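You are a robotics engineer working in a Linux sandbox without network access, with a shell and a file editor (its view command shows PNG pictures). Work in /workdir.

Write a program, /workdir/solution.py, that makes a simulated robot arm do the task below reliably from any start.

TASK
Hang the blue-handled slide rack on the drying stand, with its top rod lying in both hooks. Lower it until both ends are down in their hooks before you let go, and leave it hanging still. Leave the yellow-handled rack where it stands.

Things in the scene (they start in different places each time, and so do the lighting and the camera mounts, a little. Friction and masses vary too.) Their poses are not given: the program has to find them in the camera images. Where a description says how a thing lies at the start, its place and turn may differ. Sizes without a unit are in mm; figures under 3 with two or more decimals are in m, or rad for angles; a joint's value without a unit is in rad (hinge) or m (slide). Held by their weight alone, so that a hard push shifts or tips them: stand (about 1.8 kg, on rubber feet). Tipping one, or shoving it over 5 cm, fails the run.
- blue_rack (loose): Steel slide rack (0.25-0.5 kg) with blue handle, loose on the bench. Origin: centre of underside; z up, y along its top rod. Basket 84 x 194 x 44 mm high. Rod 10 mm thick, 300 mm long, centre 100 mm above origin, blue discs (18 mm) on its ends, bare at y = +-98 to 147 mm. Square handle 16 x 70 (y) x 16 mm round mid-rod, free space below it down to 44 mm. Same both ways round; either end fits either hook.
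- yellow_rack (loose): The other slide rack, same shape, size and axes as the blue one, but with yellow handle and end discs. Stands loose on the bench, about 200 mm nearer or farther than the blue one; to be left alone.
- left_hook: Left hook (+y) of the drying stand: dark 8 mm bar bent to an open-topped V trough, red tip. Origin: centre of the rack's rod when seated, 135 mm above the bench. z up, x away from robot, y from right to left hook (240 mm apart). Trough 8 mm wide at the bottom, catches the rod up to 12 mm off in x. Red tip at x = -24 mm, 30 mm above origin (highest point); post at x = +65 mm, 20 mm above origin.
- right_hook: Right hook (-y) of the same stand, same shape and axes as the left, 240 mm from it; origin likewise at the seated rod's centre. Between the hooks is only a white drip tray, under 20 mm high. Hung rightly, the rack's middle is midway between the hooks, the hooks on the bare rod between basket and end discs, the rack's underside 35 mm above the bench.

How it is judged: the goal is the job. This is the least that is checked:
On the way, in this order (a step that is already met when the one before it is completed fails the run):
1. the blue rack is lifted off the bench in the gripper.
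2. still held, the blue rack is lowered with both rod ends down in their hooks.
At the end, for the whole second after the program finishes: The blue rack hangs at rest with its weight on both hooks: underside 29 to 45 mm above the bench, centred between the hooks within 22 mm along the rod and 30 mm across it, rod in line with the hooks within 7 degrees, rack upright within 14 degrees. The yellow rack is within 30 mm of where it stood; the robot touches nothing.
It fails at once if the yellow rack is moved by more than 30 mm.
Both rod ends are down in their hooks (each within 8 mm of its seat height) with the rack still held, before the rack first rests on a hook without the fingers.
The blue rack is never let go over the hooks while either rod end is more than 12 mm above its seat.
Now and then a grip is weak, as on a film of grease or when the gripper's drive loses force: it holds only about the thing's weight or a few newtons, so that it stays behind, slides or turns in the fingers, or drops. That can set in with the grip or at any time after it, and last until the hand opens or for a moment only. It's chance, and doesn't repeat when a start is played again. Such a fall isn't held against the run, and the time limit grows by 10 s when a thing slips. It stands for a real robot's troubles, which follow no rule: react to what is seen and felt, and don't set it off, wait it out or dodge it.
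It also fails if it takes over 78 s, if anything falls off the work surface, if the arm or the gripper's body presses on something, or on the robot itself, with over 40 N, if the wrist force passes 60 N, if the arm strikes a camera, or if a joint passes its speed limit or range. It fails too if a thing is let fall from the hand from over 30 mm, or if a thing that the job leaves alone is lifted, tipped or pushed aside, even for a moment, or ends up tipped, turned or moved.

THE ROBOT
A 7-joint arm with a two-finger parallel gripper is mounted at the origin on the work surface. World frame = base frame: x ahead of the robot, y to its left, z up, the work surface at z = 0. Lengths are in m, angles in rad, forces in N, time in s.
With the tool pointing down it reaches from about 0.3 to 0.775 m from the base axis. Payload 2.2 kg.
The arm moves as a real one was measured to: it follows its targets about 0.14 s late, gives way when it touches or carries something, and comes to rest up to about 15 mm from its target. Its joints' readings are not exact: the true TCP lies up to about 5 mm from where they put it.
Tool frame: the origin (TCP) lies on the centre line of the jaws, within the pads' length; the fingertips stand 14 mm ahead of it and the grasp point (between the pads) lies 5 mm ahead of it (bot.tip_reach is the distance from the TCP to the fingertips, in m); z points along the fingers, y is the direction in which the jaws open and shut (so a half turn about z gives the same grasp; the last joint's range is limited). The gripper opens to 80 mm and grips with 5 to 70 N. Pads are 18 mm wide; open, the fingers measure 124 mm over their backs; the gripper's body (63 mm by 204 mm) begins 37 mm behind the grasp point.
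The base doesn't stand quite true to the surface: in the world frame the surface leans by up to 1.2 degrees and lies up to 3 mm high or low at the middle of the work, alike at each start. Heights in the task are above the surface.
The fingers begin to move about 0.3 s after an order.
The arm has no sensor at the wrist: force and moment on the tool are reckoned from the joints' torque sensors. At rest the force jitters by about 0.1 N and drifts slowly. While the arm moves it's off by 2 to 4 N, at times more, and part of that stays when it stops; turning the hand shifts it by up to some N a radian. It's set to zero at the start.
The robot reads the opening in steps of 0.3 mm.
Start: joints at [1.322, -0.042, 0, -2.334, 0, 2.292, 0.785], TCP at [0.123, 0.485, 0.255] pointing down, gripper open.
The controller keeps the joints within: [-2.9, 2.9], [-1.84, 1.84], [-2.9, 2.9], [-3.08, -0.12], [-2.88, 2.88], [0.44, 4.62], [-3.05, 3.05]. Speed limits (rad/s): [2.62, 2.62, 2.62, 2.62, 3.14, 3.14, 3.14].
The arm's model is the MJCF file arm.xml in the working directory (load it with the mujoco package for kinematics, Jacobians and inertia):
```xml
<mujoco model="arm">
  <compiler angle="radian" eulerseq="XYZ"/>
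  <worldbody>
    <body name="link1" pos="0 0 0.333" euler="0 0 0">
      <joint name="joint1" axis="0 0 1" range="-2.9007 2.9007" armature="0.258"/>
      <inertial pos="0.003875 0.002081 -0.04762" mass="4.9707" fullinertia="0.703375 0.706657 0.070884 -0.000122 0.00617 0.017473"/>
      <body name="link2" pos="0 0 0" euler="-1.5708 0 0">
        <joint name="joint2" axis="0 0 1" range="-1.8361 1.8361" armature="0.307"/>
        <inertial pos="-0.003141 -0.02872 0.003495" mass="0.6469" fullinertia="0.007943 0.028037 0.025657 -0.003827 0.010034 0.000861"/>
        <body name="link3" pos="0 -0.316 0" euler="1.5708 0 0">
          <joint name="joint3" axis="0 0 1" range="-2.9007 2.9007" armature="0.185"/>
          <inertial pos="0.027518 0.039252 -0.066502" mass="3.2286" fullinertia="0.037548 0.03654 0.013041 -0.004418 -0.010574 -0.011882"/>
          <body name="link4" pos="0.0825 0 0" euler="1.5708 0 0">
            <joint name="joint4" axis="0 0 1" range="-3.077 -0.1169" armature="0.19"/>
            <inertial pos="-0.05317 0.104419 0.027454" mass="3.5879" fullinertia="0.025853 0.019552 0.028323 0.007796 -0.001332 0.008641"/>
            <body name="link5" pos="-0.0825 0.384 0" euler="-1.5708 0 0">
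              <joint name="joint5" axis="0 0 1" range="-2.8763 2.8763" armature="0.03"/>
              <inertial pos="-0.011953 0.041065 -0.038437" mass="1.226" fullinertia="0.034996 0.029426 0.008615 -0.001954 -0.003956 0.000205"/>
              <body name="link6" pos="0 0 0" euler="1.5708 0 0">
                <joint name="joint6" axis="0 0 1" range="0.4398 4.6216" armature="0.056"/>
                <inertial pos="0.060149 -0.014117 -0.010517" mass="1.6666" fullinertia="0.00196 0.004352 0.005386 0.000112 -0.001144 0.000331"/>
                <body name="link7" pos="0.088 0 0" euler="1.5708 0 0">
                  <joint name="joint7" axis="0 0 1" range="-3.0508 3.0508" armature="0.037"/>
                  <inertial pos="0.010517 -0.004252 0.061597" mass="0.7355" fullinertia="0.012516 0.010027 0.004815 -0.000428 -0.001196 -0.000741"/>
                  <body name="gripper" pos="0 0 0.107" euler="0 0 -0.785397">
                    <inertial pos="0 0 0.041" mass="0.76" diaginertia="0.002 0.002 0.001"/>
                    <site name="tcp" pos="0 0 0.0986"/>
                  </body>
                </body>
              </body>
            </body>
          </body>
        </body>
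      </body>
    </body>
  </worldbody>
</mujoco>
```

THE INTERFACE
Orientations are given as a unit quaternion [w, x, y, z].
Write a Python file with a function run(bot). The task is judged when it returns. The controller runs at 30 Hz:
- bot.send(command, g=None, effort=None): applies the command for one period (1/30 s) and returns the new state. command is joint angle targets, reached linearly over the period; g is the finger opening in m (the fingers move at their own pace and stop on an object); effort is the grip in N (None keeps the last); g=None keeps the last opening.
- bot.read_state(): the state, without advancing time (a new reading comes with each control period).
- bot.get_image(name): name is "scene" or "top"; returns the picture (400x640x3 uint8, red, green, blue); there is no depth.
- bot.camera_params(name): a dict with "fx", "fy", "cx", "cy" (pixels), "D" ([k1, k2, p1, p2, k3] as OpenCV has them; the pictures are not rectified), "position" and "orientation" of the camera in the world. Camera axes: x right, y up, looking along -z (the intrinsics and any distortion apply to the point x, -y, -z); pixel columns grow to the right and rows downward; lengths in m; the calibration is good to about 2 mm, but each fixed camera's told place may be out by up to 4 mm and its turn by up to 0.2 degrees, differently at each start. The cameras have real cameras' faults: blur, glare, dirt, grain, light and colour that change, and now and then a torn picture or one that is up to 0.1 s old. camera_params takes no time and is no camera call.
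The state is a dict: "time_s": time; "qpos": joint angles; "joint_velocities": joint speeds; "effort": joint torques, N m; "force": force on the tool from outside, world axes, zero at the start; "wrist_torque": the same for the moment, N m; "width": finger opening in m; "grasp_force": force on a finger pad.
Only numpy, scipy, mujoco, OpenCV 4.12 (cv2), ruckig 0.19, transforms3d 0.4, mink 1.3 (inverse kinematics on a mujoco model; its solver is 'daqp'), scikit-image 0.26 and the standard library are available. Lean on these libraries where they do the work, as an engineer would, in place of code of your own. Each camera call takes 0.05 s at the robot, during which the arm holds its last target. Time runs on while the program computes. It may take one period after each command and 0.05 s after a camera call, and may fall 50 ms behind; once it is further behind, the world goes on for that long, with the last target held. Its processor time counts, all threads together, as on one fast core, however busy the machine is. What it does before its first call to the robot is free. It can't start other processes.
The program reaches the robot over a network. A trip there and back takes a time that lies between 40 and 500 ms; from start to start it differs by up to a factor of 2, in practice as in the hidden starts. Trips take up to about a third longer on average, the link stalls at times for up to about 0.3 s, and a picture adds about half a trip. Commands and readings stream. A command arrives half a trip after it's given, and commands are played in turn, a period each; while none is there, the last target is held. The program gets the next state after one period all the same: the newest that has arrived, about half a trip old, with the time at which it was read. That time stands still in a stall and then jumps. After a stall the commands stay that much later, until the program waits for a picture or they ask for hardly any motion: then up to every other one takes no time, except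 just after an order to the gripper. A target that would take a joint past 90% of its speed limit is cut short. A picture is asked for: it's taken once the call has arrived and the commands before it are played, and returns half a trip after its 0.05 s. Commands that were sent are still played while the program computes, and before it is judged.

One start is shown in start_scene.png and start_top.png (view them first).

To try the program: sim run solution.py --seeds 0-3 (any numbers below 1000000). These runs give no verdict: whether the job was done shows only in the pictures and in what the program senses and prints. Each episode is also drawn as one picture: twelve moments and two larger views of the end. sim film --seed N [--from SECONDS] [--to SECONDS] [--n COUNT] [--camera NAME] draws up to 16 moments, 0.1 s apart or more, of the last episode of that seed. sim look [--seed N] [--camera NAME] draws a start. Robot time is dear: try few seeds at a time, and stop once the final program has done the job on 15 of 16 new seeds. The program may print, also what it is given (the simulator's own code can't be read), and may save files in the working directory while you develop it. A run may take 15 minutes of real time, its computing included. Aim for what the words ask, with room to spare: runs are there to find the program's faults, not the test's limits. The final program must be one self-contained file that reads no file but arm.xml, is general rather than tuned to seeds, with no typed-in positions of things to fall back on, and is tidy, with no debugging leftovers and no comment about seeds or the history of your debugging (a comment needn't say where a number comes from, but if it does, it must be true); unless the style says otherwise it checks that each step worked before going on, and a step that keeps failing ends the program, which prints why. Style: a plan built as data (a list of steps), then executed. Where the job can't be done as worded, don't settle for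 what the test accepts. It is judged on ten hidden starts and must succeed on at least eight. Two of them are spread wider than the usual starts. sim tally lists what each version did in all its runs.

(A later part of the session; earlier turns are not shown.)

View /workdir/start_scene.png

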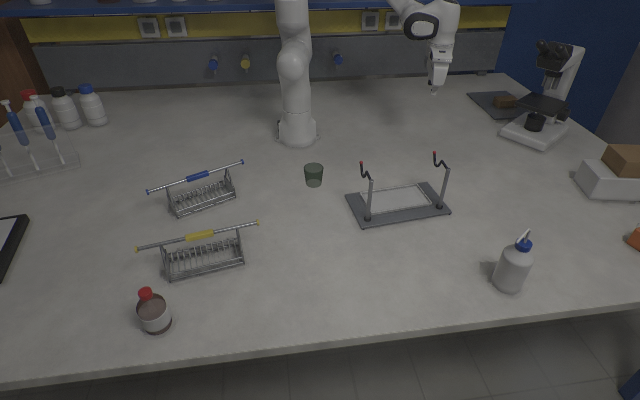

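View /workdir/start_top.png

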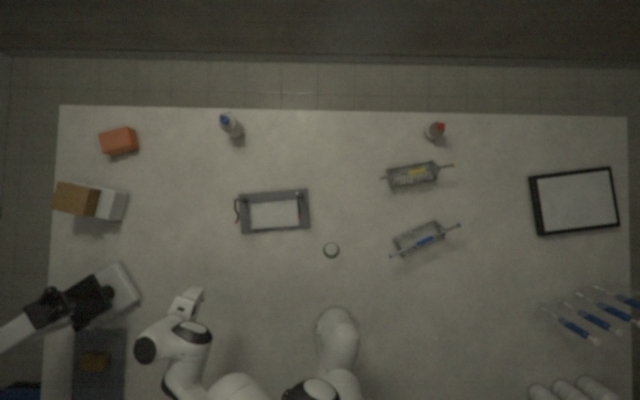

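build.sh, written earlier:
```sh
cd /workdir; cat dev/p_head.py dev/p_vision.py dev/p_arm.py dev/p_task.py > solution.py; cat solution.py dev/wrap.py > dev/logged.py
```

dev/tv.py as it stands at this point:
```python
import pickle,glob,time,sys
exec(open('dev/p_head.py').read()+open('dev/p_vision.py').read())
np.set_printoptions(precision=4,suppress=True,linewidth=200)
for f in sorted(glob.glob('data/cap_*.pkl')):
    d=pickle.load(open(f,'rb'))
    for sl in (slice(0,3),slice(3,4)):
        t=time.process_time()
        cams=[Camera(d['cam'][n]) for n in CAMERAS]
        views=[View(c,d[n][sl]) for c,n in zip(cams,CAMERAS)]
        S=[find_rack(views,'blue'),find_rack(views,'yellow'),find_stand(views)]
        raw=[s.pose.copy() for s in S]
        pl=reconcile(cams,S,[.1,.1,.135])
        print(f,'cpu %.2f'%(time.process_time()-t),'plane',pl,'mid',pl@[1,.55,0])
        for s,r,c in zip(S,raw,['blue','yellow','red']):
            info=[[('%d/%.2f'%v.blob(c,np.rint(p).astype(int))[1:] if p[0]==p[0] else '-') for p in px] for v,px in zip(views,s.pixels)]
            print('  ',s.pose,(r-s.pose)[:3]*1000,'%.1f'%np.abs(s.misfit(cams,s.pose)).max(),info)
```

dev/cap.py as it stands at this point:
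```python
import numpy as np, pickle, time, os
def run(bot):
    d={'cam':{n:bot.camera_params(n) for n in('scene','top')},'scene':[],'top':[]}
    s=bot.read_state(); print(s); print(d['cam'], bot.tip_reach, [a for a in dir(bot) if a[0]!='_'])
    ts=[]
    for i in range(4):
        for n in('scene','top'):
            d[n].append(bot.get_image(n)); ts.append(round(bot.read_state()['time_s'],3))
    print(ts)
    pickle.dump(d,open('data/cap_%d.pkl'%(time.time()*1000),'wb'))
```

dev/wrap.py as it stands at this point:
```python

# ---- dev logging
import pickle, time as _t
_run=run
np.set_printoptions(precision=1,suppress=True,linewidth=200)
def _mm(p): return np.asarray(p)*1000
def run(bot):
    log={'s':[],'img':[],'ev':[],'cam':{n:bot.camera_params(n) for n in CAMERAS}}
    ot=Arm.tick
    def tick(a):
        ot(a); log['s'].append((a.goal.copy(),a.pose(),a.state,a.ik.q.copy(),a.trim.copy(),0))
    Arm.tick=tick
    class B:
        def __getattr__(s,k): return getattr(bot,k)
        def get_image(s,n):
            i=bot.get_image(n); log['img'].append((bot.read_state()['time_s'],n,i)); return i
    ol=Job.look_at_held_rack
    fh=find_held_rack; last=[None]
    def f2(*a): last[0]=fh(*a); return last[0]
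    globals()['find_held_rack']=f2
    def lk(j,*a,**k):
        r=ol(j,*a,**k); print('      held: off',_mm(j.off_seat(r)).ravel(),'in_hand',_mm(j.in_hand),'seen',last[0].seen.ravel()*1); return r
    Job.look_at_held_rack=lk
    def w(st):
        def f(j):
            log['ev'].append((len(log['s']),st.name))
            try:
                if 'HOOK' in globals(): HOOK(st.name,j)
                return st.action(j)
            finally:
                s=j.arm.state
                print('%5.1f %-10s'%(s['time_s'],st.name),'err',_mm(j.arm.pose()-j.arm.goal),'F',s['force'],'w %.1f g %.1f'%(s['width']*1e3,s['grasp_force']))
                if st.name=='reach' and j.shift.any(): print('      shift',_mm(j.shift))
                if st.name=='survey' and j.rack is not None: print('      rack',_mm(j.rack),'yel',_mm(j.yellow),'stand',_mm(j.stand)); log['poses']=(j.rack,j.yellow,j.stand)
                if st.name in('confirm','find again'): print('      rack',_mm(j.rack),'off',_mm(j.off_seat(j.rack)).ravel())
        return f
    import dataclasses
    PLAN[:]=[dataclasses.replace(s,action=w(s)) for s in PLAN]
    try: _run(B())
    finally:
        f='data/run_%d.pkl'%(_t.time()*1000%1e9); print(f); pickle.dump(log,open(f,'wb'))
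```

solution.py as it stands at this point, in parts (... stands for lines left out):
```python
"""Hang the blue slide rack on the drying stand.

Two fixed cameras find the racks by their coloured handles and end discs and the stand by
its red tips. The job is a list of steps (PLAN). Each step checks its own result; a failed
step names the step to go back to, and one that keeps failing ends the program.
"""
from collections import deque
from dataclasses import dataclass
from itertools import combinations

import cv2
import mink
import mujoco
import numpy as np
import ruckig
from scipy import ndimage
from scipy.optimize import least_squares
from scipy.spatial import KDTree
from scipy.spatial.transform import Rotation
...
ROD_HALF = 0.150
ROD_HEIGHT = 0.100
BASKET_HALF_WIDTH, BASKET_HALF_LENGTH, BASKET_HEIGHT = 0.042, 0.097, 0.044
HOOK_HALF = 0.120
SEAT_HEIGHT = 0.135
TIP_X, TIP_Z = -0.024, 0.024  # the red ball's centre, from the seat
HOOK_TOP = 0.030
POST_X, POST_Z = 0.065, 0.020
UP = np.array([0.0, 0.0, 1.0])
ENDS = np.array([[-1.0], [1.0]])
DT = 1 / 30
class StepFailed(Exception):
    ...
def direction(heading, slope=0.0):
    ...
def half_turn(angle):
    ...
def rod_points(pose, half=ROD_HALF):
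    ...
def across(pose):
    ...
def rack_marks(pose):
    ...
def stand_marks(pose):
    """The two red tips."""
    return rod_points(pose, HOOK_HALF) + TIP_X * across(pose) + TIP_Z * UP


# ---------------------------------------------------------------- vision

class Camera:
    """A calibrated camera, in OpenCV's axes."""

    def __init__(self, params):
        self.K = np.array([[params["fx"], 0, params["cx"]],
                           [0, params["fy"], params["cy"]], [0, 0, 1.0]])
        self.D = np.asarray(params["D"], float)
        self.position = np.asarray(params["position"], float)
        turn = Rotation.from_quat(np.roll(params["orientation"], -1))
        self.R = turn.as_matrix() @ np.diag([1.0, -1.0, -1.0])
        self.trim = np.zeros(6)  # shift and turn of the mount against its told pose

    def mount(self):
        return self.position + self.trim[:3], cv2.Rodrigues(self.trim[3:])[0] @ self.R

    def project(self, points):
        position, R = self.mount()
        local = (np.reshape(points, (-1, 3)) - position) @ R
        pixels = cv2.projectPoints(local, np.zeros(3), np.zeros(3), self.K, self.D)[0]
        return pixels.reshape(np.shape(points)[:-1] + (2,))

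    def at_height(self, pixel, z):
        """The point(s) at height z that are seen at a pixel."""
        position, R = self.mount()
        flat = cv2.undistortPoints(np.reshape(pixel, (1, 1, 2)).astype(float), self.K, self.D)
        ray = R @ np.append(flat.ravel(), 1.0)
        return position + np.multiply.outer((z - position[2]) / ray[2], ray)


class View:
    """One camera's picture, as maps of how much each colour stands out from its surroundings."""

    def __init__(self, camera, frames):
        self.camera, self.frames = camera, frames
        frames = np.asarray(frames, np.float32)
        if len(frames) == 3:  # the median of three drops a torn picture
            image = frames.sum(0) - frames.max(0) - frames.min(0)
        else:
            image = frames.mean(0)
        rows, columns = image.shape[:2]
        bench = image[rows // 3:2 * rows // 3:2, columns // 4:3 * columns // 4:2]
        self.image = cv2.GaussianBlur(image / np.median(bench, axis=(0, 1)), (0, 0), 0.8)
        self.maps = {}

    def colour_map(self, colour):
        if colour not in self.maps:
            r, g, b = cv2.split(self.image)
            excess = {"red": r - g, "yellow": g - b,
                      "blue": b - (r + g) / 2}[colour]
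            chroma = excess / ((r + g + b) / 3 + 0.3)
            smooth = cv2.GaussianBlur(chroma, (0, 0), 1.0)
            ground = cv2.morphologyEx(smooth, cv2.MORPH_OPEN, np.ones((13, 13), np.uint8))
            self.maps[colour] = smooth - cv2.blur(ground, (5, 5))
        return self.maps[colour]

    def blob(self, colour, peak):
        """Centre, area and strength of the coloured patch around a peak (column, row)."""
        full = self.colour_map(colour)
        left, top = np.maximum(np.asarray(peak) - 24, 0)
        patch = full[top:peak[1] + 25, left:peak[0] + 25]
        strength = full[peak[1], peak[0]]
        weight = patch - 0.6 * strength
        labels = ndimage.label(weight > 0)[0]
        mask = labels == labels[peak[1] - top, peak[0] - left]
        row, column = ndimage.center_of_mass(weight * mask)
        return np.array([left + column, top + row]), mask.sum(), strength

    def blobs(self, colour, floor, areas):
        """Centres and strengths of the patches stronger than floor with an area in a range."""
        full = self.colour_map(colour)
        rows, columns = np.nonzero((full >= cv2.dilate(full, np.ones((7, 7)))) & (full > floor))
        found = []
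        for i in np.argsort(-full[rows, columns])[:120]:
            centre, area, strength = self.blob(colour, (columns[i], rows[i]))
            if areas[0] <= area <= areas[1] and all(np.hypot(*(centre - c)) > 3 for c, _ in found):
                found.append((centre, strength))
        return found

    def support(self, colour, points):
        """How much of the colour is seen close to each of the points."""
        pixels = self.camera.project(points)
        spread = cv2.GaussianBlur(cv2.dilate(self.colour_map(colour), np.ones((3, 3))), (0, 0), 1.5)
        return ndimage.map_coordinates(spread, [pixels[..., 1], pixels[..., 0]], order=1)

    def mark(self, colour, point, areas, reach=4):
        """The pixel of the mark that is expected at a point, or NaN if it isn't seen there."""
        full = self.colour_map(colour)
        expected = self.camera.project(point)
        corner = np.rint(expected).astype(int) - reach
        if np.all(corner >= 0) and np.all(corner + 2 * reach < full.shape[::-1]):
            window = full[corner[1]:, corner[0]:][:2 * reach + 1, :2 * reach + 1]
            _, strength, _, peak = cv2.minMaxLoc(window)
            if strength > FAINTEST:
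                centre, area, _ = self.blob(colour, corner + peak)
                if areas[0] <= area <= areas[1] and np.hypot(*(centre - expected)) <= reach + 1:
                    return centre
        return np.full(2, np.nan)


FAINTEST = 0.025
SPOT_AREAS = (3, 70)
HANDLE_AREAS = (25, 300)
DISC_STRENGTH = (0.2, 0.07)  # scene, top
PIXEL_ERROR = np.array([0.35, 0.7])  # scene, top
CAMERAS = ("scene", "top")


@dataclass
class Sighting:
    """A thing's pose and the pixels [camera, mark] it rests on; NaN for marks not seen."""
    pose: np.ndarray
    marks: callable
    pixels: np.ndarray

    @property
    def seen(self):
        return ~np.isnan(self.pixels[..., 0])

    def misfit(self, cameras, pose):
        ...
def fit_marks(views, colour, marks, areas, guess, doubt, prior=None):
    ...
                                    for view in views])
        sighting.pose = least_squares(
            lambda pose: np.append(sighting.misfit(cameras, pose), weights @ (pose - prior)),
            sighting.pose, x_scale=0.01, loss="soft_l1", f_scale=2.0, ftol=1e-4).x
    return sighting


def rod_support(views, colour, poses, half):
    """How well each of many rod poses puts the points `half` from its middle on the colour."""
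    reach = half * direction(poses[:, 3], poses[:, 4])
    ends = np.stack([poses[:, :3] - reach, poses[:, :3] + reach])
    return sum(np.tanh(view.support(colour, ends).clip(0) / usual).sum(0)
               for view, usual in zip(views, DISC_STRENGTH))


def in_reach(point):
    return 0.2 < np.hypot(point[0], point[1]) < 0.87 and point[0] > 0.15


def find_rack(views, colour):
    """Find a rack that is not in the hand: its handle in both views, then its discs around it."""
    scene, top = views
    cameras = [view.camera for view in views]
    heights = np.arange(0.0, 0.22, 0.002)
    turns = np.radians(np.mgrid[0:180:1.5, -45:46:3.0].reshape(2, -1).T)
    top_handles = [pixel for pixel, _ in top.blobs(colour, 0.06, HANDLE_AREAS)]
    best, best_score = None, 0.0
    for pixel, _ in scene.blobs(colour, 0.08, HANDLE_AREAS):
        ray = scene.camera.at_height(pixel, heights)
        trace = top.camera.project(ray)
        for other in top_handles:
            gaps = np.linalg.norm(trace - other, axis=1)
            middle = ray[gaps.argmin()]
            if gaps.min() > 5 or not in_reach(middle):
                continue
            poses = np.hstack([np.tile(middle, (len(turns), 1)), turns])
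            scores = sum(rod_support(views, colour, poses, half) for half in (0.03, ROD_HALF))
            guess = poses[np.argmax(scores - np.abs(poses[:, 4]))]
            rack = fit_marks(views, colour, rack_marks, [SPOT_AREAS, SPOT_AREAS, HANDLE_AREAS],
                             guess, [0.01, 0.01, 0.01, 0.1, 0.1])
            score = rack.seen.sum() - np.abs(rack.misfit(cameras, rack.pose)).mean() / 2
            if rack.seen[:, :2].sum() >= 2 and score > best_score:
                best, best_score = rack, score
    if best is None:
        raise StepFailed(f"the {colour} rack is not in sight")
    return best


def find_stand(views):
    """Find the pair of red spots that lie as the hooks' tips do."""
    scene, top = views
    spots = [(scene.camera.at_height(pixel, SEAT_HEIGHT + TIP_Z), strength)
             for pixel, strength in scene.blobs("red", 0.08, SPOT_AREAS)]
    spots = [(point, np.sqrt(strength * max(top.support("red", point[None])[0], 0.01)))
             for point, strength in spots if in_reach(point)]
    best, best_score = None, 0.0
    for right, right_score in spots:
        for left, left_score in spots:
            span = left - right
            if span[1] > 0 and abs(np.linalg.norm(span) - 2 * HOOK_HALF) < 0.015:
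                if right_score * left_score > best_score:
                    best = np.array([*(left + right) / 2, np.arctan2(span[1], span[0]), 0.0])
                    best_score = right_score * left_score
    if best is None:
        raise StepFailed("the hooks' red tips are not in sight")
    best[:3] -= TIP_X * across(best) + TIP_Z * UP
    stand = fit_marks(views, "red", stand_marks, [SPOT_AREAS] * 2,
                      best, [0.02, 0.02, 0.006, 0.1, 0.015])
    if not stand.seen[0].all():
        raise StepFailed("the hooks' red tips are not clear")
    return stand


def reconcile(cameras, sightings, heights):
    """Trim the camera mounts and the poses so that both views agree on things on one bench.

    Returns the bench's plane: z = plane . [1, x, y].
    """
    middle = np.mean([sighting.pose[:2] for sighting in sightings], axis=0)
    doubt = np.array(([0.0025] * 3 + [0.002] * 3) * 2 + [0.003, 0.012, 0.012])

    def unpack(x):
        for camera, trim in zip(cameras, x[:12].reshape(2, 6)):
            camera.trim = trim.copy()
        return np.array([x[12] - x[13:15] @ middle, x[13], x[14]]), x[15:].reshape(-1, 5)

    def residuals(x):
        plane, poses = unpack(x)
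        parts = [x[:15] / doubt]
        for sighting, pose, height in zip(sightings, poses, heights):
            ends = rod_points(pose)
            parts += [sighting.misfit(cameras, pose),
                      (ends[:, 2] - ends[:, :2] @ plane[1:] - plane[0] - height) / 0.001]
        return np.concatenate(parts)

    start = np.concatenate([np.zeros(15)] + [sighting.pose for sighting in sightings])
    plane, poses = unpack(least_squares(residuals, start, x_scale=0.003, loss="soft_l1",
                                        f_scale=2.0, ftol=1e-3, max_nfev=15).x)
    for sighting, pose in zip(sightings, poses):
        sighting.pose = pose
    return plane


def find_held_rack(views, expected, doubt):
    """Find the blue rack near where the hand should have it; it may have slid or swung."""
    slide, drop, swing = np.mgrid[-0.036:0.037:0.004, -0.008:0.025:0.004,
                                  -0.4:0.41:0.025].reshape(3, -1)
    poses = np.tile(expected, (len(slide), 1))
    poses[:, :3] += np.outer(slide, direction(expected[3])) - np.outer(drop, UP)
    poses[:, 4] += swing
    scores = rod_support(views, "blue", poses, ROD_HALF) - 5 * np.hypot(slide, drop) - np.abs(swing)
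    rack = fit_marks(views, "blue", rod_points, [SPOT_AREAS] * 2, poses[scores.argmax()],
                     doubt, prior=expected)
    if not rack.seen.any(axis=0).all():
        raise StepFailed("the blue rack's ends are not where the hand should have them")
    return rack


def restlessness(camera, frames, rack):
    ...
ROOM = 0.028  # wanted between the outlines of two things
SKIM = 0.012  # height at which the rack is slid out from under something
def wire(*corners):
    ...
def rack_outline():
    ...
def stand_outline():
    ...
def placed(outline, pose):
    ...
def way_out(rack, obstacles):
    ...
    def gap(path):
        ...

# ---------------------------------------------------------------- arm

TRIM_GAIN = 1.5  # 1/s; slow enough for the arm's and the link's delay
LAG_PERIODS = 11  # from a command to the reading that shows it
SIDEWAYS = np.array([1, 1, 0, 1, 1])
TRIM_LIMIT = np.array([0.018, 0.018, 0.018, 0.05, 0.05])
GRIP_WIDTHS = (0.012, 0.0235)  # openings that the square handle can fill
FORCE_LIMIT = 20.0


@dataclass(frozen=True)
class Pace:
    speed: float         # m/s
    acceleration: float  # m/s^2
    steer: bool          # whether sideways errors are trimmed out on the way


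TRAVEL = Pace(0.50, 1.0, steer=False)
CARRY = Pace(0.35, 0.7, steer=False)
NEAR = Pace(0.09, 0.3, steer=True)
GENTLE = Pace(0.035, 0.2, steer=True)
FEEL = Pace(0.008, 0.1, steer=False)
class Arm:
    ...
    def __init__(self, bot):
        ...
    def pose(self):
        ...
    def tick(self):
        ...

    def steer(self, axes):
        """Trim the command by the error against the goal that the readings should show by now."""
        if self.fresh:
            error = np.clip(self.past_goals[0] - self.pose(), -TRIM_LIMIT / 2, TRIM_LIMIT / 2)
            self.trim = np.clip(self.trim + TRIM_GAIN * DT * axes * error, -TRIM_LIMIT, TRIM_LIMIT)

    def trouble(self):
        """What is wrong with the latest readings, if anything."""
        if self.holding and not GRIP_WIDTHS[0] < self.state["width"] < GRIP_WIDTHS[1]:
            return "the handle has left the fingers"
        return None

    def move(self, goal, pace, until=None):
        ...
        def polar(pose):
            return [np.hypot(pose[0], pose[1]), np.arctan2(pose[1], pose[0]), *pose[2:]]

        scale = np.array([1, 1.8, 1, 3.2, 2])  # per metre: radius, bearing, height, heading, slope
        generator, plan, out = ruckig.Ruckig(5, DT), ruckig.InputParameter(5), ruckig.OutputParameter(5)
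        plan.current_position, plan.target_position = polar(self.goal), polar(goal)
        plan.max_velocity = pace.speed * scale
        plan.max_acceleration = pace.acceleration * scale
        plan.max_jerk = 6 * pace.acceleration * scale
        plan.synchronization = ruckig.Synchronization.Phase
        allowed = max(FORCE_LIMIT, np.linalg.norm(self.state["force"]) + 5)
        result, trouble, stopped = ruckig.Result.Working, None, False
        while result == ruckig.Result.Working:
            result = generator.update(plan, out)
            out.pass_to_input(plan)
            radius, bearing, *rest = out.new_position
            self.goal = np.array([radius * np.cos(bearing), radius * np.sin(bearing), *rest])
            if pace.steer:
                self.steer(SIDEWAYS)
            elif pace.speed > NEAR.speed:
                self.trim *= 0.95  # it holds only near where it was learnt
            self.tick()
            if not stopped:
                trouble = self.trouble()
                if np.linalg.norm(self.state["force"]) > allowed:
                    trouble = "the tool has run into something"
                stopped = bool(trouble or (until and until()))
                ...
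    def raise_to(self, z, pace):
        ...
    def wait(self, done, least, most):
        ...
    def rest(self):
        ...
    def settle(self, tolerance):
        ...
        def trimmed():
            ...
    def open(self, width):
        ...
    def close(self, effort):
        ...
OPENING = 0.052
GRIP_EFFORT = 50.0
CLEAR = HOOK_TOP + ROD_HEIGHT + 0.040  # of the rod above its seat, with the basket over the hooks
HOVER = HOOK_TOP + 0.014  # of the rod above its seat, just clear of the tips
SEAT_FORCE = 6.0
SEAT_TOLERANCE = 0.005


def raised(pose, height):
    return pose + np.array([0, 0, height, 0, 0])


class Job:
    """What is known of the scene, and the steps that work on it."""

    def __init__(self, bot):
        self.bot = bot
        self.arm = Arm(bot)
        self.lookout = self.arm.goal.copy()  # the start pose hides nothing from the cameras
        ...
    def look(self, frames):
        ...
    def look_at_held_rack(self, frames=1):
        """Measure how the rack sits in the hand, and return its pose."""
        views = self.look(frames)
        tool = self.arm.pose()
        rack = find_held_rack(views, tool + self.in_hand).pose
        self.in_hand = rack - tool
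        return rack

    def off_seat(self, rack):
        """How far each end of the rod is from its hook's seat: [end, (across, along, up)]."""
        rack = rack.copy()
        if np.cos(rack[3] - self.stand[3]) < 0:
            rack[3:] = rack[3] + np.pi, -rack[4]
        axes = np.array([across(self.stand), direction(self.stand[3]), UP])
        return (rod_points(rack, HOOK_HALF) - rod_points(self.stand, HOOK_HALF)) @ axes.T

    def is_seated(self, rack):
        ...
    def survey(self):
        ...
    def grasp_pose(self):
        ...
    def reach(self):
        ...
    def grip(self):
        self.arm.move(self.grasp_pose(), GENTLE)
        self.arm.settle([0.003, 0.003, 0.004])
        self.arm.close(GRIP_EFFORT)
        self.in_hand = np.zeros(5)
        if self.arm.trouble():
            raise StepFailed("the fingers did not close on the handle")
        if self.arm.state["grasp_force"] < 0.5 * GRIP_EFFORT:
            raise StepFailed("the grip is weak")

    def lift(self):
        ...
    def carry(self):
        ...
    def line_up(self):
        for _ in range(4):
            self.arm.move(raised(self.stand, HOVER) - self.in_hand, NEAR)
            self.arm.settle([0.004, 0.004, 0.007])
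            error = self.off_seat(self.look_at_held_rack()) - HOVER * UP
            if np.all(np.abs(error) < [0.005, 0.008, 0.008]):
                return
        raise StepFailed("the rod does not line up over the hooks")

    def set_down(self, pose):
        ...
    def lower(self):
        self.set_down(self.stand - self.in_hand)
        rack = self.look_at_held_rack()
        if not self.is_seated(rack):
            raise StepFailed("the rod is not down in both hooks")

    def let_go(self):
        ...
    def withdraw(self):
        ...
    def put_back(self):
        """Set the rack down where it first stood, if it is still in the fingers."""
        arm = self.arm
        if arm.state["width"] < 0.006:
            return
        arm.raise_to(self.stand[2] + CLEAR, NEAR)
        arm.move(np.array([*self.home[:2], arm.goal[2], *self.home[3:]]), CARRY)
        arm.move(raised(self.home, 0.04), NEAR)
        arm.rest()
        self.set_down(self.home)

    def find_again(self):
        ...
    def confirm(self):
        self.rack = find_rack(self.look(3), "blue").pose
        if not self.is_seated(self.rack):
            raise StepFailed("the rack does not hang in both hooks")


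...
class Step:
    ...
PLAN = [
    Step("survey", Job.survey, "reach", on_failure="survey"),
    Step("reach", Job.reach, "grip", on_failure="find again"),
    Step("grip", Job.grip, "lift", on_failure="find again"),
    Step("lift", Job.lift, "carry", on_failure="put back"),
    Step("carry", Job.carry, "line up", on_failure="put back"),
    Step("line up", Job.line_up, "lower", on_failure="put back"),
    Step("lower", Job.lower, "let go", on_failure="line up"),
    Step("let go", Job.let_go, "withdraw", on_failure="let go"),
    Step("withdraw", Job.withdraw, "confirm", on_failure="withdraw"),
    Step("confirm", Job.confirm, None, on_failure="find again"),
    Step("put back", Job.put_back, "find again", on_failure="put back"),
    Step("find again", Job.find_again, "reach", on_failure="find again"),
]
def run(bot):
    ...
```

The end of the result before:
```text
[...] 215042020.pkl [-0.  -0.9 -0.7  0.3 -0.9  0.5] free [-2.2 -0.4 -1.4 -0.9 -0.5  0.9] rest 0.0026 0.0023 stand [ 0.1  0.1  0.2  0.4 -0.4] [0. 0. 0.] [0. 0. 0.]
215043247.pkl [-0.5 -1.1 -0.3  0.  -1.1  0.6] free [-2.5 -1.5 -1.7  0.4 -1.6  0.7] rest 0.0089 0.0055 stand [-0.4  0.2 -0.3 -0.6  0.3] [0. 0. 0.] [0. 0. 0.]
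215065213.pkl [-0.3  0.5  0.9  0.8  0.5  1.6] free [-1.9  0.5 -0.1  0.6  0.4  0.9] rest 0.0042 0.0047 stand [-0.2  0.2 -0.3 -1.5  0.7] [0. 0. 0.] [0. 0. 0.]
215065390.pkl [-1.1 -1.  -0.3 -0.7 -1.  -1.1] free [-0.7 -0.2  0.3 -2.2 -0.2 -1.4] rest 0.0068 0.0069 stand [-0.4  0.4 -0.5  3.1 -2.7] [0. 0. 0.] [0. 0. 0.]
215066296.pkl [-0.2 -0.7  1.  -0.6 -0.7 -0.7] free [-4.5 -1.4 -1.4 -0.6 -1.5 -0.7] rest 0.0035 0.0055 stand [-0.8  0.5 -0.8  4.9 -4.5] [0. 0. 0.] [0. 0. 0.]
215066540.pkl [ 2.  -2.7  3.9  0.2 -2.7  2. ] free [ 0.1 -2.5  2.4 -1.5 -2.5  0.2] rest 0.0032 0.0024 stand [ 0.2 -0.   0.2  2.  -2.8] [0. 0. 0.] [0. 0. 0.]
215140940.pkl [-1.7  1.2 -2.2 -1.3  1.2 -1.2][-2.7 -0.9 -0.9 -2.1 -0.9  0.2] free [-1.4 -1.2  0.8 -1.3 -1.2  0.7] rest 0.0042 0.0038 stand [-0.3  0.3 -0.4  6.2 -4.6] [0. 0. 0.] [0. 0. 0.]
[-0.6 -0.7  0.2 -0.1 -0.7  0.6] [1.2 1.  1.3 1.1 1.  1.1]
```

```bash
cd /workdir; python - <<'E'
s=open('dev/p_vision.py').read()
a=s.index('def rod_support'); b=s.index('def in_reach')
s=s[:a]+'''def support(views, colour, points):
    """For each point, 0..1 per view for how surely a spot of the colour is there, summed."""
    return sum(np.tanh(view.colour_near(colour, points).clip(0) / usual)
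               for view, usual in zip(views, SPOT_STRENGTH))


def rod_support(views, colour, poses, half):
    """How well each of many rod poses puts the points `half` from its middle on the colour."""
    reach = half * direction(poses[:, 3], poses[:, 4])
    return support(views, colour, np.stack([poses[:, :3] - reach, poses[:, :3] + reach])).sum(0)


'''+s[b:]
s=s.replace("def support(self, colour","def colour_near(self, colour").replace("DISC_STRENGTH","SPOT_STRENGTH")
a=s.index('def find_stand'); b=s.index('def reconcile')
s=s[:a]+'''def find_stand(views):
    """Find the pair of red spots that lie as the hooks' tips do."""
    spots = [view.camera.at_height(pixel, SEAT_HEIGHT + TIP_Z)
             for view, usual in zip(views, SPOT_STRENGTH)
             for pixel in view.blobs("red", 0.4 * usual, SPOT_AREAS)]
    spots = np.array([spot for spot in spots if in_reach(spot)]).reshape(-1, 3)
    spans = spots[None] - spots[:, None]  # [right, left]
    misfit = np.abs(np.linalg.norm(spans, axis=2) - 2 * HOOK_HALF)
    possible = (spans[..., 1] > 0) & (misfit < 0.015)
    if not possible.any():
        raise StepFailed("the hooks' red tips are not in sight")
    sure = support(views, "red", spots)
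    scores = np.where(possible, np.outer(sure, sure) * (1 - 20 * misfit), -1)
    right, left = np.unravel_index(scores.argmax(), scores.shape)
    span = spans[right, left]
    guess = np.array([*(spots[right] + span / 2), np.arctan2(span[1], span[0]), 0.0])
    guess[:3] -= TIP_X * across(guess) + TIP_Z * UP
    stand = fit_marks(views, "red", stand_marks, [SPOT_AREAS] * 2, guess,
                      [0.02, 0.02, 0.006, 0.1, 0.015])
    if stand.seen.sum() < 2 or not stand.seen.any(axis=0).all():
        raise StepFailed("the hooks' red tips are not clear")
    return stand


'''+s[b:]
s=s.replace('''"""Centres and strengths of the patches stronger than floor with an area in a range."""''','''"""The centres of the patches stronger than floor whose area lies in a range."""''')
s=s.replace("centre, area, strength = self.blob","centre, area = self.blob").replace("for c, _ in found):\n                found.append((centre, strength))","for c in found):\n                found.append(centre)").replace("centre, area, _ = self.blob","centre, area = self.blob")
s=s.replace("Centre, area and strength of","Centre and area of").replace("        strength = full[peak[1], peak[0]]\n        weight = patch - 0.6 * strength","        weight = patch - 0.6 * full[peak[1], peak[0]]").replace("mask.sum(), strength","mask.sum()")
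s=s.replace('[pixel for pixel, _ in top.blobs(colour, 0.06, HANDLE_AREAS)]','top.blobs(colour, 0.06, HANDLE_AREAS)').replace("for pixel, _ in scene.blobs","for pixel in scene.blobs")
s=s.replace('''[:120]''','''[:300]''')
# constants to the top of the section
a=s.index('FAINTEST = 0.025'); b=s.index('@dataclass\nclass Sighting')
s=s[:a]+s[b:]
s=s.replace("class Camera:",'''CAMERAS = ("scene", "top")
PIXEL_ERROR = np.array([0.35, 0.7])  # per camera
SPOT_STRENGTH = (0.2, 0.07)          # per camera, usual for a disc or tip in the colour map
FAINTEST = 0.025
SPOT_AREAS = (3, 70)                 # pixels
HANDLE_AREAS = (25, 300)


class Camera:''')
s=s.replace('''    """Trim the camera mounts and the poses so that both views agree on things on one bench.

    Returns the bench's plane: z = plane . [1, x, y].
    """''','''    """Trim the camera mounts and the poses so that both views agree on things on one bench.

    The unknowns are both mounts' trims, the bench's height and lean, and the poses.
    """''')
a=s.index('    def unpack(x)'); b=s.index('\ndef find_held_rack')
s=s[:a]+'''    def apply(x):
        for camera, trim in zip(cameras, x[:12].reshape(2, 6)):
            camera.trim = trim.copy()
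        for sighting, pose in zip(sightings, x[15:].reshape(-1, 5)):
            sighting.pose = pose.copy()

    def residuals(x):
        apply(x)
        parts = [x[:15] / doubt]
        for sighting, height in zip(sightings, heights):
            ends = rod_points(sighting.pose)
            bench = x[12] + (ends[:, :2] - middle) @ x[13:15]
            parts += [sighting.misfit(cameras, sighting.pose), (ends[:, 2] - bench - height) / 0.001]
        return np.concatenate(parts)

    start = np.concatenate([np.zeros(15)] + [sighting.pose for sighting in sightings])
    apply(least_squares(residuals, start, x_scale=0.003, loss="soft_l1", f_scale=2.0,
                        ftol=1e-3, max_nfev=15).x)

'''+s[b:]
s=s.replace("self.camera, self.frames = camera, frames","self.camera = camera")
s=s.replace("    marks: callable","    marks: Callable")
open('dev/p_vision.py','w').write(s)
s=open('dev/p_head.py').read().replace("import deque\n","import deque\nfrom collections.abc import Callable\nfrom contextlib import suppress\n")
s=s.replace('''a failed
step names the step to go back to, and one that keeps failing ends the program.''','''the plan
says where to go on after a failure, and a step that keeps failing ends the program.''')
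open('dev/p_head.py','w').write(s)

s=open('dev/p_arm.py').read()
s=s.replace("GRIP_WIDTHS = (0.012, 0.0235)  # openings that the square handle can fill\n","EMPTY_WIDTH = 0.007  # below this opening there is not even the bare rod between the fingers\n")
a=s.index('    def trouble'); b=s.index('    def move')
s=s[:a]+'''    @property
    def empty(self):
        return self.state["width"] < EMPTY_WIDTH

    def trouble(self, force_limit=np.inf):
        """What is wrong with the latest readings, if anything."""
        if self.holding and self.empty:
            return "the rack has slipped out of the fingers"
        if np.linalg.norm(self.state["force"]) > force_limit:
            return "the tool has run into something"
        return None

'''+s[b:]
s=s.replace('''                trouble = self.trouble()
                if np.linalg.norm(self.state["force"]) > allowed:
                    trouble = "the tool has run into something"
''','''                trouble = self.trouble(allowed)
''')
open('dev/p_arm.py','w').write(s)
E
cat > dev/p_task.py <<'E'

# ---------------------------------------------------------------- the job

OPENING = 0.052
HANDLE_WIDTHS = (0.012, 0.0235)  # openings that the square handle can fill
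GRIP_EFFORT = 50.0
LOWEST_GRASP = 0.022
HOVER = HOOK_TOP + 0.016                # rod above its seat, just clear of the tips
CLEAR = HOOK_TOP + ROD_HEIGHT + 0.042   # the same, with the basket clear of the tips as well
SEAT_FORCE = 6.0

# Limits on a rod end's offset from where it should be: [across, along, up].
LINED_UP = np.array([0.005, 0.008, 0.009])
SEATED = np.array([0.008, 0.016, 0.005])

# How well a held rack's pose is known from the hand's, before and after it has been seen there.
GRASP_DOUBT = [0.004, 0.006, 0.006, 0.012, 0.03]
SEEN_DOUBT = [0.0015, 0.004, 0.003, 0.006, 0.02]


def raised(pose, height):
    return pose + np.array([0, 0, height, 0, 0])


def facing(pose, heading):
    """The same rod, counted the way round that lies closest to a heading."""
    turn = half_turn(pose[3] - heading)
    return np.array([*pose[:3], heading + turn, pose[4] * np.sign(np.cos(pose[3] - heading - turn))])


class Job:
    """What is known of the scene, and the steps that work on it."""

    def __init__(self, bot):
        self.bot = bot
        self.arm = Arm(bot)
        self.lookout = self.arm.goal.copy()  # the start pose keeps the arm out of the cameras' way
        self.cameras = [Camera(bot.camera_params(name)) for name in CAMERAS]
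        self.rack = self.yellow = self.stand = None
        self.home = None     # tool pose that sets the rack down where it first stood
        self.shift = None    # see way_out
        self.travel = CLEAR  # how high above the seats the rod is taken to the stand
        self.in_hand, self.doubt = np.zeros(5), GRASP_DOUBT  # rod's pose seen less tool's pose read

    # What the steps share.

    def look(self, frames):
        pictures = [[self.bot.get_image(name) for name in CAMERAS] for _ in range(frames)]
        self.arm.tick()
        return [View(camera, own) for camera, own in zip(self.cameras, zip(*pictures))]

    def look_at_held_rack(self, frames=1):
        """Measure how the rack sits in the hand, and return its pose."""
        views = self.look(frames)
        if self.arm.trouble():
            raise StepFailed(self.arm.trouble())
        tool = self.arm.pose()
        try:
            rack = find_held_rack(views, tool + self.in_hand, self.doubt).pose
        except StepFailed:
            if frames > 1:
                raise
            return self.look_at_held_rack(3)
        self.in_hand, self.doubt = rack - tool, SEEN_DOUBT
        return rack

    def off_seat(self, rack):
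        """How far each end of the rod is from its hook's seat: [end, (across, along, up)]."""
        ends = rod_points(facing(rack, self.stand[3]), HOOK_HALF)
        axes = np.array([across(self.stand), direction(self.stand[3]), UP])
        return (ends - rod_points(self.stand, HOOK_HALF)) @ axes.T

    def is_seated(self, rack):
        return np.all(np.abs(self.off_seat(rack)) < SEATED)

    def grasp_pose(self):
        """The way round that needs the least turn to the stand, if the last joint allows it."""
        bearing = np.arctan2(self.rack[1], self.rack[0])
        pose = facing(self.rack, min(self.stand[3], bearing + np.radians(120)))
        pose[2] = max(pose[2], LOWEST_GRASP)
        return pose

    def check_grip(self):
        if not HANDLE_WIDTHS[0] < self.arm.state["width"] < HANDLE_WIDTHS[1]:
            raise StepFailed("the fingers are not on the handle")
        if self.arm.state["grasp_force"] < 0.5 * GRIP_EFFORT:
            raise StepFailed("the grip is weak")

    def set_down(self, pose):
        """Lower the rack from rest to a tool pose, and on until its support pushes back."""
        arm = self.arm
        free = arm.state["force"][2]

        def pushed(force):
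            return lambda: arm.state["force"][2] - free > force

        arm.move(raised(pose, 0.002), GENTLE, until=pushed(1.5 * SEAT_FORCE))
        if not pushed(1.5 * SEAT_FORCE)():
            arm.move(raised(pose, -0.016), FEEL, until=pushed(SEAT_FORCE))
        arm.rest()

    # The steps.

    def survey(self):
        views = self.look(3)
        things, heights = [find_rack(views, "blue"), find_stand(views)], [ROD_HEIGHT, SEAT_HEIGHT]
        with suppress(StepFailed):  # the job can be done without having found the yellow rack
            things.append(find_rack(views, "yellow"))
            heights.append(ROD_HEIGHT)
        reconcile(self.cameras, things, heights)
        self.rack, self.stand = things[0].pose, things[1].pose
        self.yellow = things[2].pose if len(things) > 2 else None

    def reach(self):
        obstacles = placed(stand_outline(), self.stand)
        if self.yellow is not None:
            obstacles = np.vstack([obstacles, placed(rack_outline(), self.yellow)])
        in_hooks = self.is_seated(self.rack)
        self.shift = np.zeros(5) if in_hooks else np.append(way_out(self.rack, obstacles), [0, 0])
        self.travel = HOVER + 0.01 if in_hooks else CLEAR
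        grasp = self.grasp_pose()
        if self.home is None:
            self.home = grasp + self.shift
        self.arm.opening = OPENING
        over_hooks = self.stand[2] + HOOK_TOP + 0.06
        self.arm.move(raised(grasp, max(0.06, over_hooks - grasp[2])), TRAVEL)
        self.arm.move(raised(grasp, 0.035), NEAR)

    def grip(self):
        arm = self.arm
        arm.move(self.grasp_pose(), GENTLE)
        arm.settle([0.003, 0.003, 0.004])
        arm.close(GRIP_EFFORT)
        self.in_hand, self.doubt = np.zeros(5), GRASP_DOUBT
        self.check_grip()

    def lift(self):
        arm = self.arm
        if self.shift.any():
            arm.move(raised(arm.goal, SKIM + 0.006), NEAR)  # the arm sags under the rack
            arm.move(arm.goal + self.shift, NEAR)
        arm.raise_to(self.stand[2] + self.travel, CARRY)
        self.check_grip()

    def carry(self):
        self.arm.move(raised(self.stand, self.travel), CARRY)
        self.arm.rest()
        self.look_at_held_rack()

    def line_up(self):
        for _ in range(3):
            self.arm.move(raised(self.stand, HOVER) - self.in_hand, NEAR)
            self.arm.settle(0.8 * LINED_UP[[0, 0, 2]])
            if np.all(np.abs(self.off_seat(self.look_at_held_rack()) - HOVER * UP) < LINED_UP):
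                return
        raise StepFailed("the rod does not line up over the hooks")

    def lower(self):
        self.set_down(self.stand - self.in_hand)
        if not (self.is_seated(self.look_at_held_rack()) or self.is_seated(self.look_at_held_rack(3))):
            raise StepFailed("the rod is not down in both hooks")

    def let_go(self):
        self.arm.open(OPENING)

    def withdraw(self):
        self.arm.raise_to(self.lookout[2], CARRY)
        self.arm.move(self.lookout, TRAVEL)
        self.arm.rest()

    def relocate(self):
        """Find the blue rack anew, and the stand in case it has been knocked."""
        views = self.look(3)
        self.rack = find_rack(views, "blue").pose
        with suppress(StepFailed):  # the rack may hide a tip
            stand = find_stand(views).pose
            moved = np.abs(rod_points(stand, HOOK_HALF) - rod_points(self.stand, HOOK_HALF))[:, :2].max()
            if 0.004 < moved < 0.08:
                self.stand[[0, 1, 3]] = stand[[0, 1, 3]]

    def check_hanging(self):
        self.relocate()
        if not self.is_seated(self.rack):
            raise StepFailed("the rack does not hang in both hooks")

    def check_still(self):
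        """The hanging basket must look as steady as a patch of the bench with things on it."""
        frames = [self.bot.get_image(CAMERAS[0]) for _ in range(4)]
        self.arm.tick()
        steady = self.home if self.yellow is None else self.yellow
        hanging, standing = (restlessness(self.cameras[0], frames, pose) for pose in (self.rack, steady))
        if hanging > 2 * standing + 0.002:
            raise StepFailed("the rack is still swinging")

    def put_back(self):
        """Set the rack down where it first stood, if it is still in the fingers."""
        arm = self.arm
        if arm.empty:
            return
        if np.linalg.norm((arm.goal - self.home)[:2]) > 0.02:
            arm.raise_to(self.stand[2] + CLEAR, CARRY)
            arm.move(raised(self.home, arm.goal[2] - self.home[2]), CARRY)
        arm.move(raised(self.home, min(0.04, arm.goal[2] - self.home[2])), NEAR)
        arm.rest()
        self.set_down(self.home)

    def back_off(self):
        self.let_go()
        self.withdraw()


@dataclass(frozen=True)
class Step:
    name: str
    action: Callable
    then: str | None  # the next step; None ends the job
    fallbacks: list   # the step to go to after its first, second, ... failure


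PLAN = [
    Step("survey", Job.survey, "reach", ["survey"] * 4),
    Step("reach", Job.reach, "grip", ["back off"] * 2),
    Step("grip", Job.grip, "lift", ["back off"] * 3),
    Step("lift", Job.lift, "carry", ["put back"] * 3),
    Step("carry", Job.carry, "line up", ["put back"] * 3),
    Step("line up", Job.line_up, "lower", ["put back"] * 3),
    Step("lower", Job.lower, "let go", ["line up", "line up", "put back"]),
    Step("let go", Job.let_go, "withdraw", ["let go"] * 2),
    Step("withdraw", Job.withdraw, "check hanging", ["withdraw"]),
    Step("check hanging", Job.check_hanging, "check still", ["check hanging", "relocate"]),
    Step("check still", Job.check_still, None, ["check still"] * 7),
    # Recovery: free the hand, find the rack wherever it is, and start over.
    Step("put back", Job.put_back, "back off", ["put back"] * 3),
    Step("back off", Job.back_off, "relocate", ["back off"] * 2),
    Step("relocate", Job.relocate, "reach", ["relocate"] * 3),
]


def run(bot):
    job = Job(bot)
    steps = {step.name: step for step in PLAN}
    fallbacks = {step.name: iter(step.fallbacks) for step in PLAN}
    name = PLAN[0].name
    while name:
        step = steps[name]
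        try:
            step.action(job)
            name = step.then
        except StepFailed as reason:
            print(f"{job.arm.state['time_s']:.1f} s: '{step.name}' failed: {reason}.")
            name = next(fallbacks[step.name], None)
            if name is None:
                print(f"Giving up: '{step.name}' keeps failing.")
                return
    print(f"{job.arm.state['time_s']:.1f} s: the blue rack hangs still in both hooks.")
E
sed -i "s/('confirm','find again')/('check hanging','relocate')/" dev/wrap.py
cat >> dev/wrap.py <<'E'
_rl=restlessness
def restlessness(*a):
    r=_rl(*a); print('      restless %.4f'%r); return r
E
sh dev/build.sh; mkdir -p data/old; mv data/run_* data/old/; cat > dev/cap.py <<'E'
import numpy as np, pickle, time
def run(bot):
    d={'cam':{n:bot.camera_params(n) for n in('scene','top')},'scene':[],'top':[]}
    for i in range(3):
        for n in('scene','top'): d[n].append(bot.get_image(n))
    pickle.dump(d,open('data/cap_%d.pkl'%(time.time()*1e5),'wb'))
E
sim run dev/cap.py --seeds 100-119 | tail -1
cat > dev/tv.py <<'E'
import pickle,glob,time,sys
exec(open('solution.py').read())
np.set_printoptions(precision=0,suppress=True,linewidth=220)
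D=[pickle.load(open(f,'rb')) for f in sorted(glob.glob('data/cap_*.pkl'))]
for f in sorted(glob.glob('data/old/run_*.pkl'))[8:]:
    L=pickle.load(open(f,'rb')); D.append({'cam':L['cam'],**{n:[i for t,m,i in L['img'][:6] if m==n] for n in CAMERAS}})
if __name__=='__main__':
  for k,d in enumerate(D):
    t=time.process_time()
    cams=[Camera(d['cam'][n]) for n in CAMERAS]
    views=[View(c,d[n][:3]) for c,n in zip(cams,CAMERAS)]
    try: S=[find_rack(views,'blue'),find_rack(views,'yellow'),find_stand(views)]
    except StepFailed as e: print(k,e); continue
    reconcile(cams,S,[.1,.1,.135])
    ob=np.vstack([placed(stand_outline(),S[2].pose),placed(rack_outline(),S[1].pose)])
    gap=KDTree(ob[:,:2]).query(placed(rack_outline(),S[0].pose)[:,:2])[0].min()
    print(k,*[s.pose*1e3 for s in S],[int(s.seen.sum()) for s in S],'%.1f'%max(np.abs(s.misfit(cams,s.pose)).max() for s in S),'gap %.0f'%(gap*1e3),way_out(S[0].pose,ob)*1e3,'cpu %.2f'%(time.process_time()-t))
E
python dev/tv.py
```

```text
20 run
0 [ 699. -166.  102. 2860.    0.] [ 448. -261.  100. 1756.    3.] [ 561.  153.  137. 1623.    3.] [6, 6, 4] 1.4 gap 89 [0. 0. 0.] cpu 0.17
1 [ 682. -208.   98. 2332.    9.] [ 458. -263.   98. 1752.    8.] [ 665.  166.  136. 1839.    7.] [6, 6, 4] 1.4 gap 100 [0. 0. 0.] cpu 0.15
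2 [ 575. -120.  101. 2583.   11.] [ 420. -243.   99. 1420.   10.] [ 551.  232.  138. 1331.    8.] [6, 6, 4] 0.9 gap 28 [0. 0. 0.] cpu 0.16
3 [ 627. -273.  103. 2934.   12.] [ 437. -178.  104. 1077.    1.] [ 585.  162.  140. 1281.    2.] [6, 6, 4] 1.1 gap 26 [0. 0. 0.] cpu 0.18
4 [ 596. -222.  100. 2269.   12.] [ 437. -256.  100. 1797.    8.] [ 598.  161.  139. 1314.    8.] [6, 6, 4] 1.1 gap 39 [0. 0. 0.] cpu 0.19
5 [ 477. -363.  100. 1233.    2.] [ 661. -195.  101. 1218.    2.] [ 579.  188.  137. 1445.    3.] [6, 6, 4] 1.1 gap 42 [0. 0. 0.] cpu 0.19
6 [ 610. -242.  100. 1223.    3.] [ 412. -182.  100. 1710.    4.] [ 583.  206.  137. 1627.    5.] [6, 6, 4] 1.0 gap 82 [0. 0. 0.] cpu 0.16
7 [ 402. -277.  100. 2388.    6.] [ 643. -208.  100. 1725.    5.] [ 488.  113.  136. 1789.    4.] [5, 6, 4] 0.9 gap 114 [0. 0. 0.] cpu 0.15
8 [ 494. -323.  103.  230.   -9.] [ 689. -263.  102. 1461.   -1.] [ 634.  122.  137. 1298.   -1.] [6, 6, 4] 1.7 gap 4 [0. 0. 0.] cpu 0.17
9 [ 680. -142.  102. 1634.    8.] [ 436. -229.  100. 1777.    6.] [ 487.  135.  138. 1452.    7.] [6, 6, 4] 2.3 gap 110 [0. 0. 0.] cpu 0.15
10 [ 438. -153.  102. 2835.    8.] [ 667. -305.   99. 1555.    6.] [ 568.  299.  139. 1554.    6.] [6, 6, 4] 1.6 gap 47 [0. 0. 0.] cpu 0.19
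11 [ 529. -142.  100.  945.   -2.] [ 713. -163.  100. 1789.    1.] [ 547.  297.  135. 1350.    0.] [5, 6, 4] 1.3 gap 33 [0. 0. 0.] cpu 0.15
12 the blue rack is not in sight
13 [ 663. -292.   99. 1398.    4.] [ 423. -292.   99. 1349.    2.] [ 498.  117.  136. 1714.    2.] [6, 6, 4] 1.3 gap 148 [0. 0. 0.] cpu 0.14
14 [ 374. -262.  101.  859.   -1.] [ 661. -193.  100. 1531.    1.] [ 512.  264.  137. 1471.    2.] [6, 6, 4] 2.3 gap 149 [0. 0. 0.] cpu 0.16
15 [ 566. -285.  103.  734.   -1.] [ 387. -282.  102. 1248.    1.] [ 505.  183.  138. 1482.    1.] [6, 6, 4] 1.4 gap 44 [0. 0. 0.] cpu 0.15
16 [ 364. -300.   99.  336.   -6.] [ 609. -251.   97. 1662.   -1.] [ 560.  212.  133. 1574.    0.] [5, 6, 4] 0.9 gap 61 [0. 0. 0.] cpu 0.19
17 [ 443. -180.  102. 3091.    9.] [ 665. -273.  100. 1886.    5.] [ 598.  122.  137. 1667.    3.] [5, 6, 4] 1.4 gap 6 [0. 0. 0.] cpu 0.16
18 [ 444. -189.  101. 1953.    6.] [ 629. -241.  100. 1849.    6.] [ 507.  149.  137. 1283.    3.] [6, 6, 4] 1.0 gap 70 [0. 0. 0.] cpu 0.17
19 [ 504. -252.  102. 2200.    9.] [ 704. -308.  101. 1004.   -0.] [ 580.   79.  139. 1694.    6.] [6, 6, 4] 1.0 gap 24 [0. 0. 0.] cpu 0.17
20 [ 564. -193.  101.  582.   -2.] [ 324. -195.  100. 1354.    1.] [ 478.  184.  136. 1769.    1.] [6, 5, 4] 1.1 gap 87 [0. 0. 0.] cpu 0.16
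21 [ 669. -241.  101. 1377.    6.] [ 475. -212.  101. 1706.    6.] [ 489.  108.  137. 1636.    4.] [6, 6, 3] 1.9 gap 83 [0. 0. 0.] cpu 0.17
22 [ 690. -163.  100. 1757.    5.] [ 438. -257.   99. 1591.    4.] [ 525.  213.  136. 1844.    4.] [6, 6, 3] 0.9 gap 137 [0. 0. 0.] cpu 0.15
23 [ 590. -165.  101. 2023.    7.] [ 439. -247.   99. 1756.    8.] [ 558.  232.  139. 1486.    8.] [6, 6, 4] 1.4 gap 64 [0. 0. 0.] cpu 0.16
24 [ 626. -112.  100.  955.    2.] [ 432. -244.  100. 1491.    6.] [ 500.  365.  137. 1397.    4.] [6, 6, 4] 1.0 gap 55 [0. 0. 0.] cpu 0.16
25 [ 366. -344.  101. 1868.    9.] [ 655. -213.  101. 1712.    7.] [ 633.  143.  138. 1358.    5.] [6, 6, 4] 2.7 gap 217 [0. 0. 0.] cpu 0.15
26 [ 596. -222.  100. 2269.   12.] [ 437. -256.  100. 1797.    8.] [ 598.  161.  139. 1314.    8.] [6, 6, 4] 1.1 gap 39 [0. 0. 0.] cpu 0.17
27 [ 477. -363.  100. 1233.    2.] [ 661. -195.  101. 1218.    2.] [ 579.  188.  137. 1445.    3.] [6, 6, 4] 1.1 gap 42 [0. 0. 0.] cpu 0.18
28 [ 422. -240.  102.  706.   -1.] [ 655. -307.  102. 1806.    0.] [ 558.  223.  137. 1506.    1.] [6, 6, 4] 1.2 gap 70 [0. 0. 0.] cpu 0.16
29 [ 396. -331.  100.  223.   -7.] [ 658. -205.   99. 1236.   -2.] [ 456.  245.  135. 1743.    2.] [6, 6, 4] 0.8 gap 47 [0. 0. 0.] cpu 0.17
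30 [ 588. -187.  102. 3018.   10.] [ 296. -232.  102.  931.   -1.] [ 546.  149.  138. 1410.    2.] [6, 6, 4] 1.8 gap 53 [0. 0. 0.] cpu 0.15
31 [ 424. -161.  100. 1674.    7.] [ 659. -249.  101. 1159.    6.] [ 671.  136.  137. 1741.    5.] [6, 6, 4] 0.9 gap 124 [0. 0. 0.] cpu 0.17
32 [ 706. -127.  101. 2748.    4.] [ 444. -225.   99. 1517.    5.] [ 458.  337.  136. 1375.    4.] [6, 6, 4] 1.5 gap 97 [0. 0. 0.] cpu 0.14
33 [ 591.  -94.  100. 2481.   10.] [ 416. -288.   99. 1587.   10.] [ 525.  190.  138. 1359.    8.] [6, 6, 4] 2.1 gap 63 [0. 0. 0.] cpu 0.16
34 [ 421. -243.  101. 1811.    5.] [ 654. -221.  101. 1817.    4.] [ 570.  155.  138. 1290.    4.] [4, 6, 4] 2.0 gap 147 [0. 0. 0.] cpu 0.16
35 [ 679. -128.  101. 1732.    8.] [ 441. -188.  100. 1865.    4.] [ 556.  163.  137. 1424.    6.] [6, 6, 4] 1.2 gap 54 [0. 0. 0.] cpu 0.16
36 [ 553. -163.  100. 1712.    7.] [ 699. -264.  100. 1564.    7.] [ 656.  137.  137. 1791.    7.] [6, 6, 4] 0.8 gap 49 [0. 0. 0.] cpu 0.19
37 [ 390. -223.  100. 1982.    6.] [ 683. -215.  100. 1786.    5.] [ 523.  227.  137. 1298.    6.] [6, 6, 4] 0.8 gap 186 [0. 0. 0.] cpu 0.16
38 [ 533. -145.  100. 2879.    8.] [ 400. -319.   98. 1699.    6.] [ 644.  137.  135. 1479.    5.] [6, 6, 4] 1.2 gap 49 [0. 0. 0.] cpu 0.14
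```

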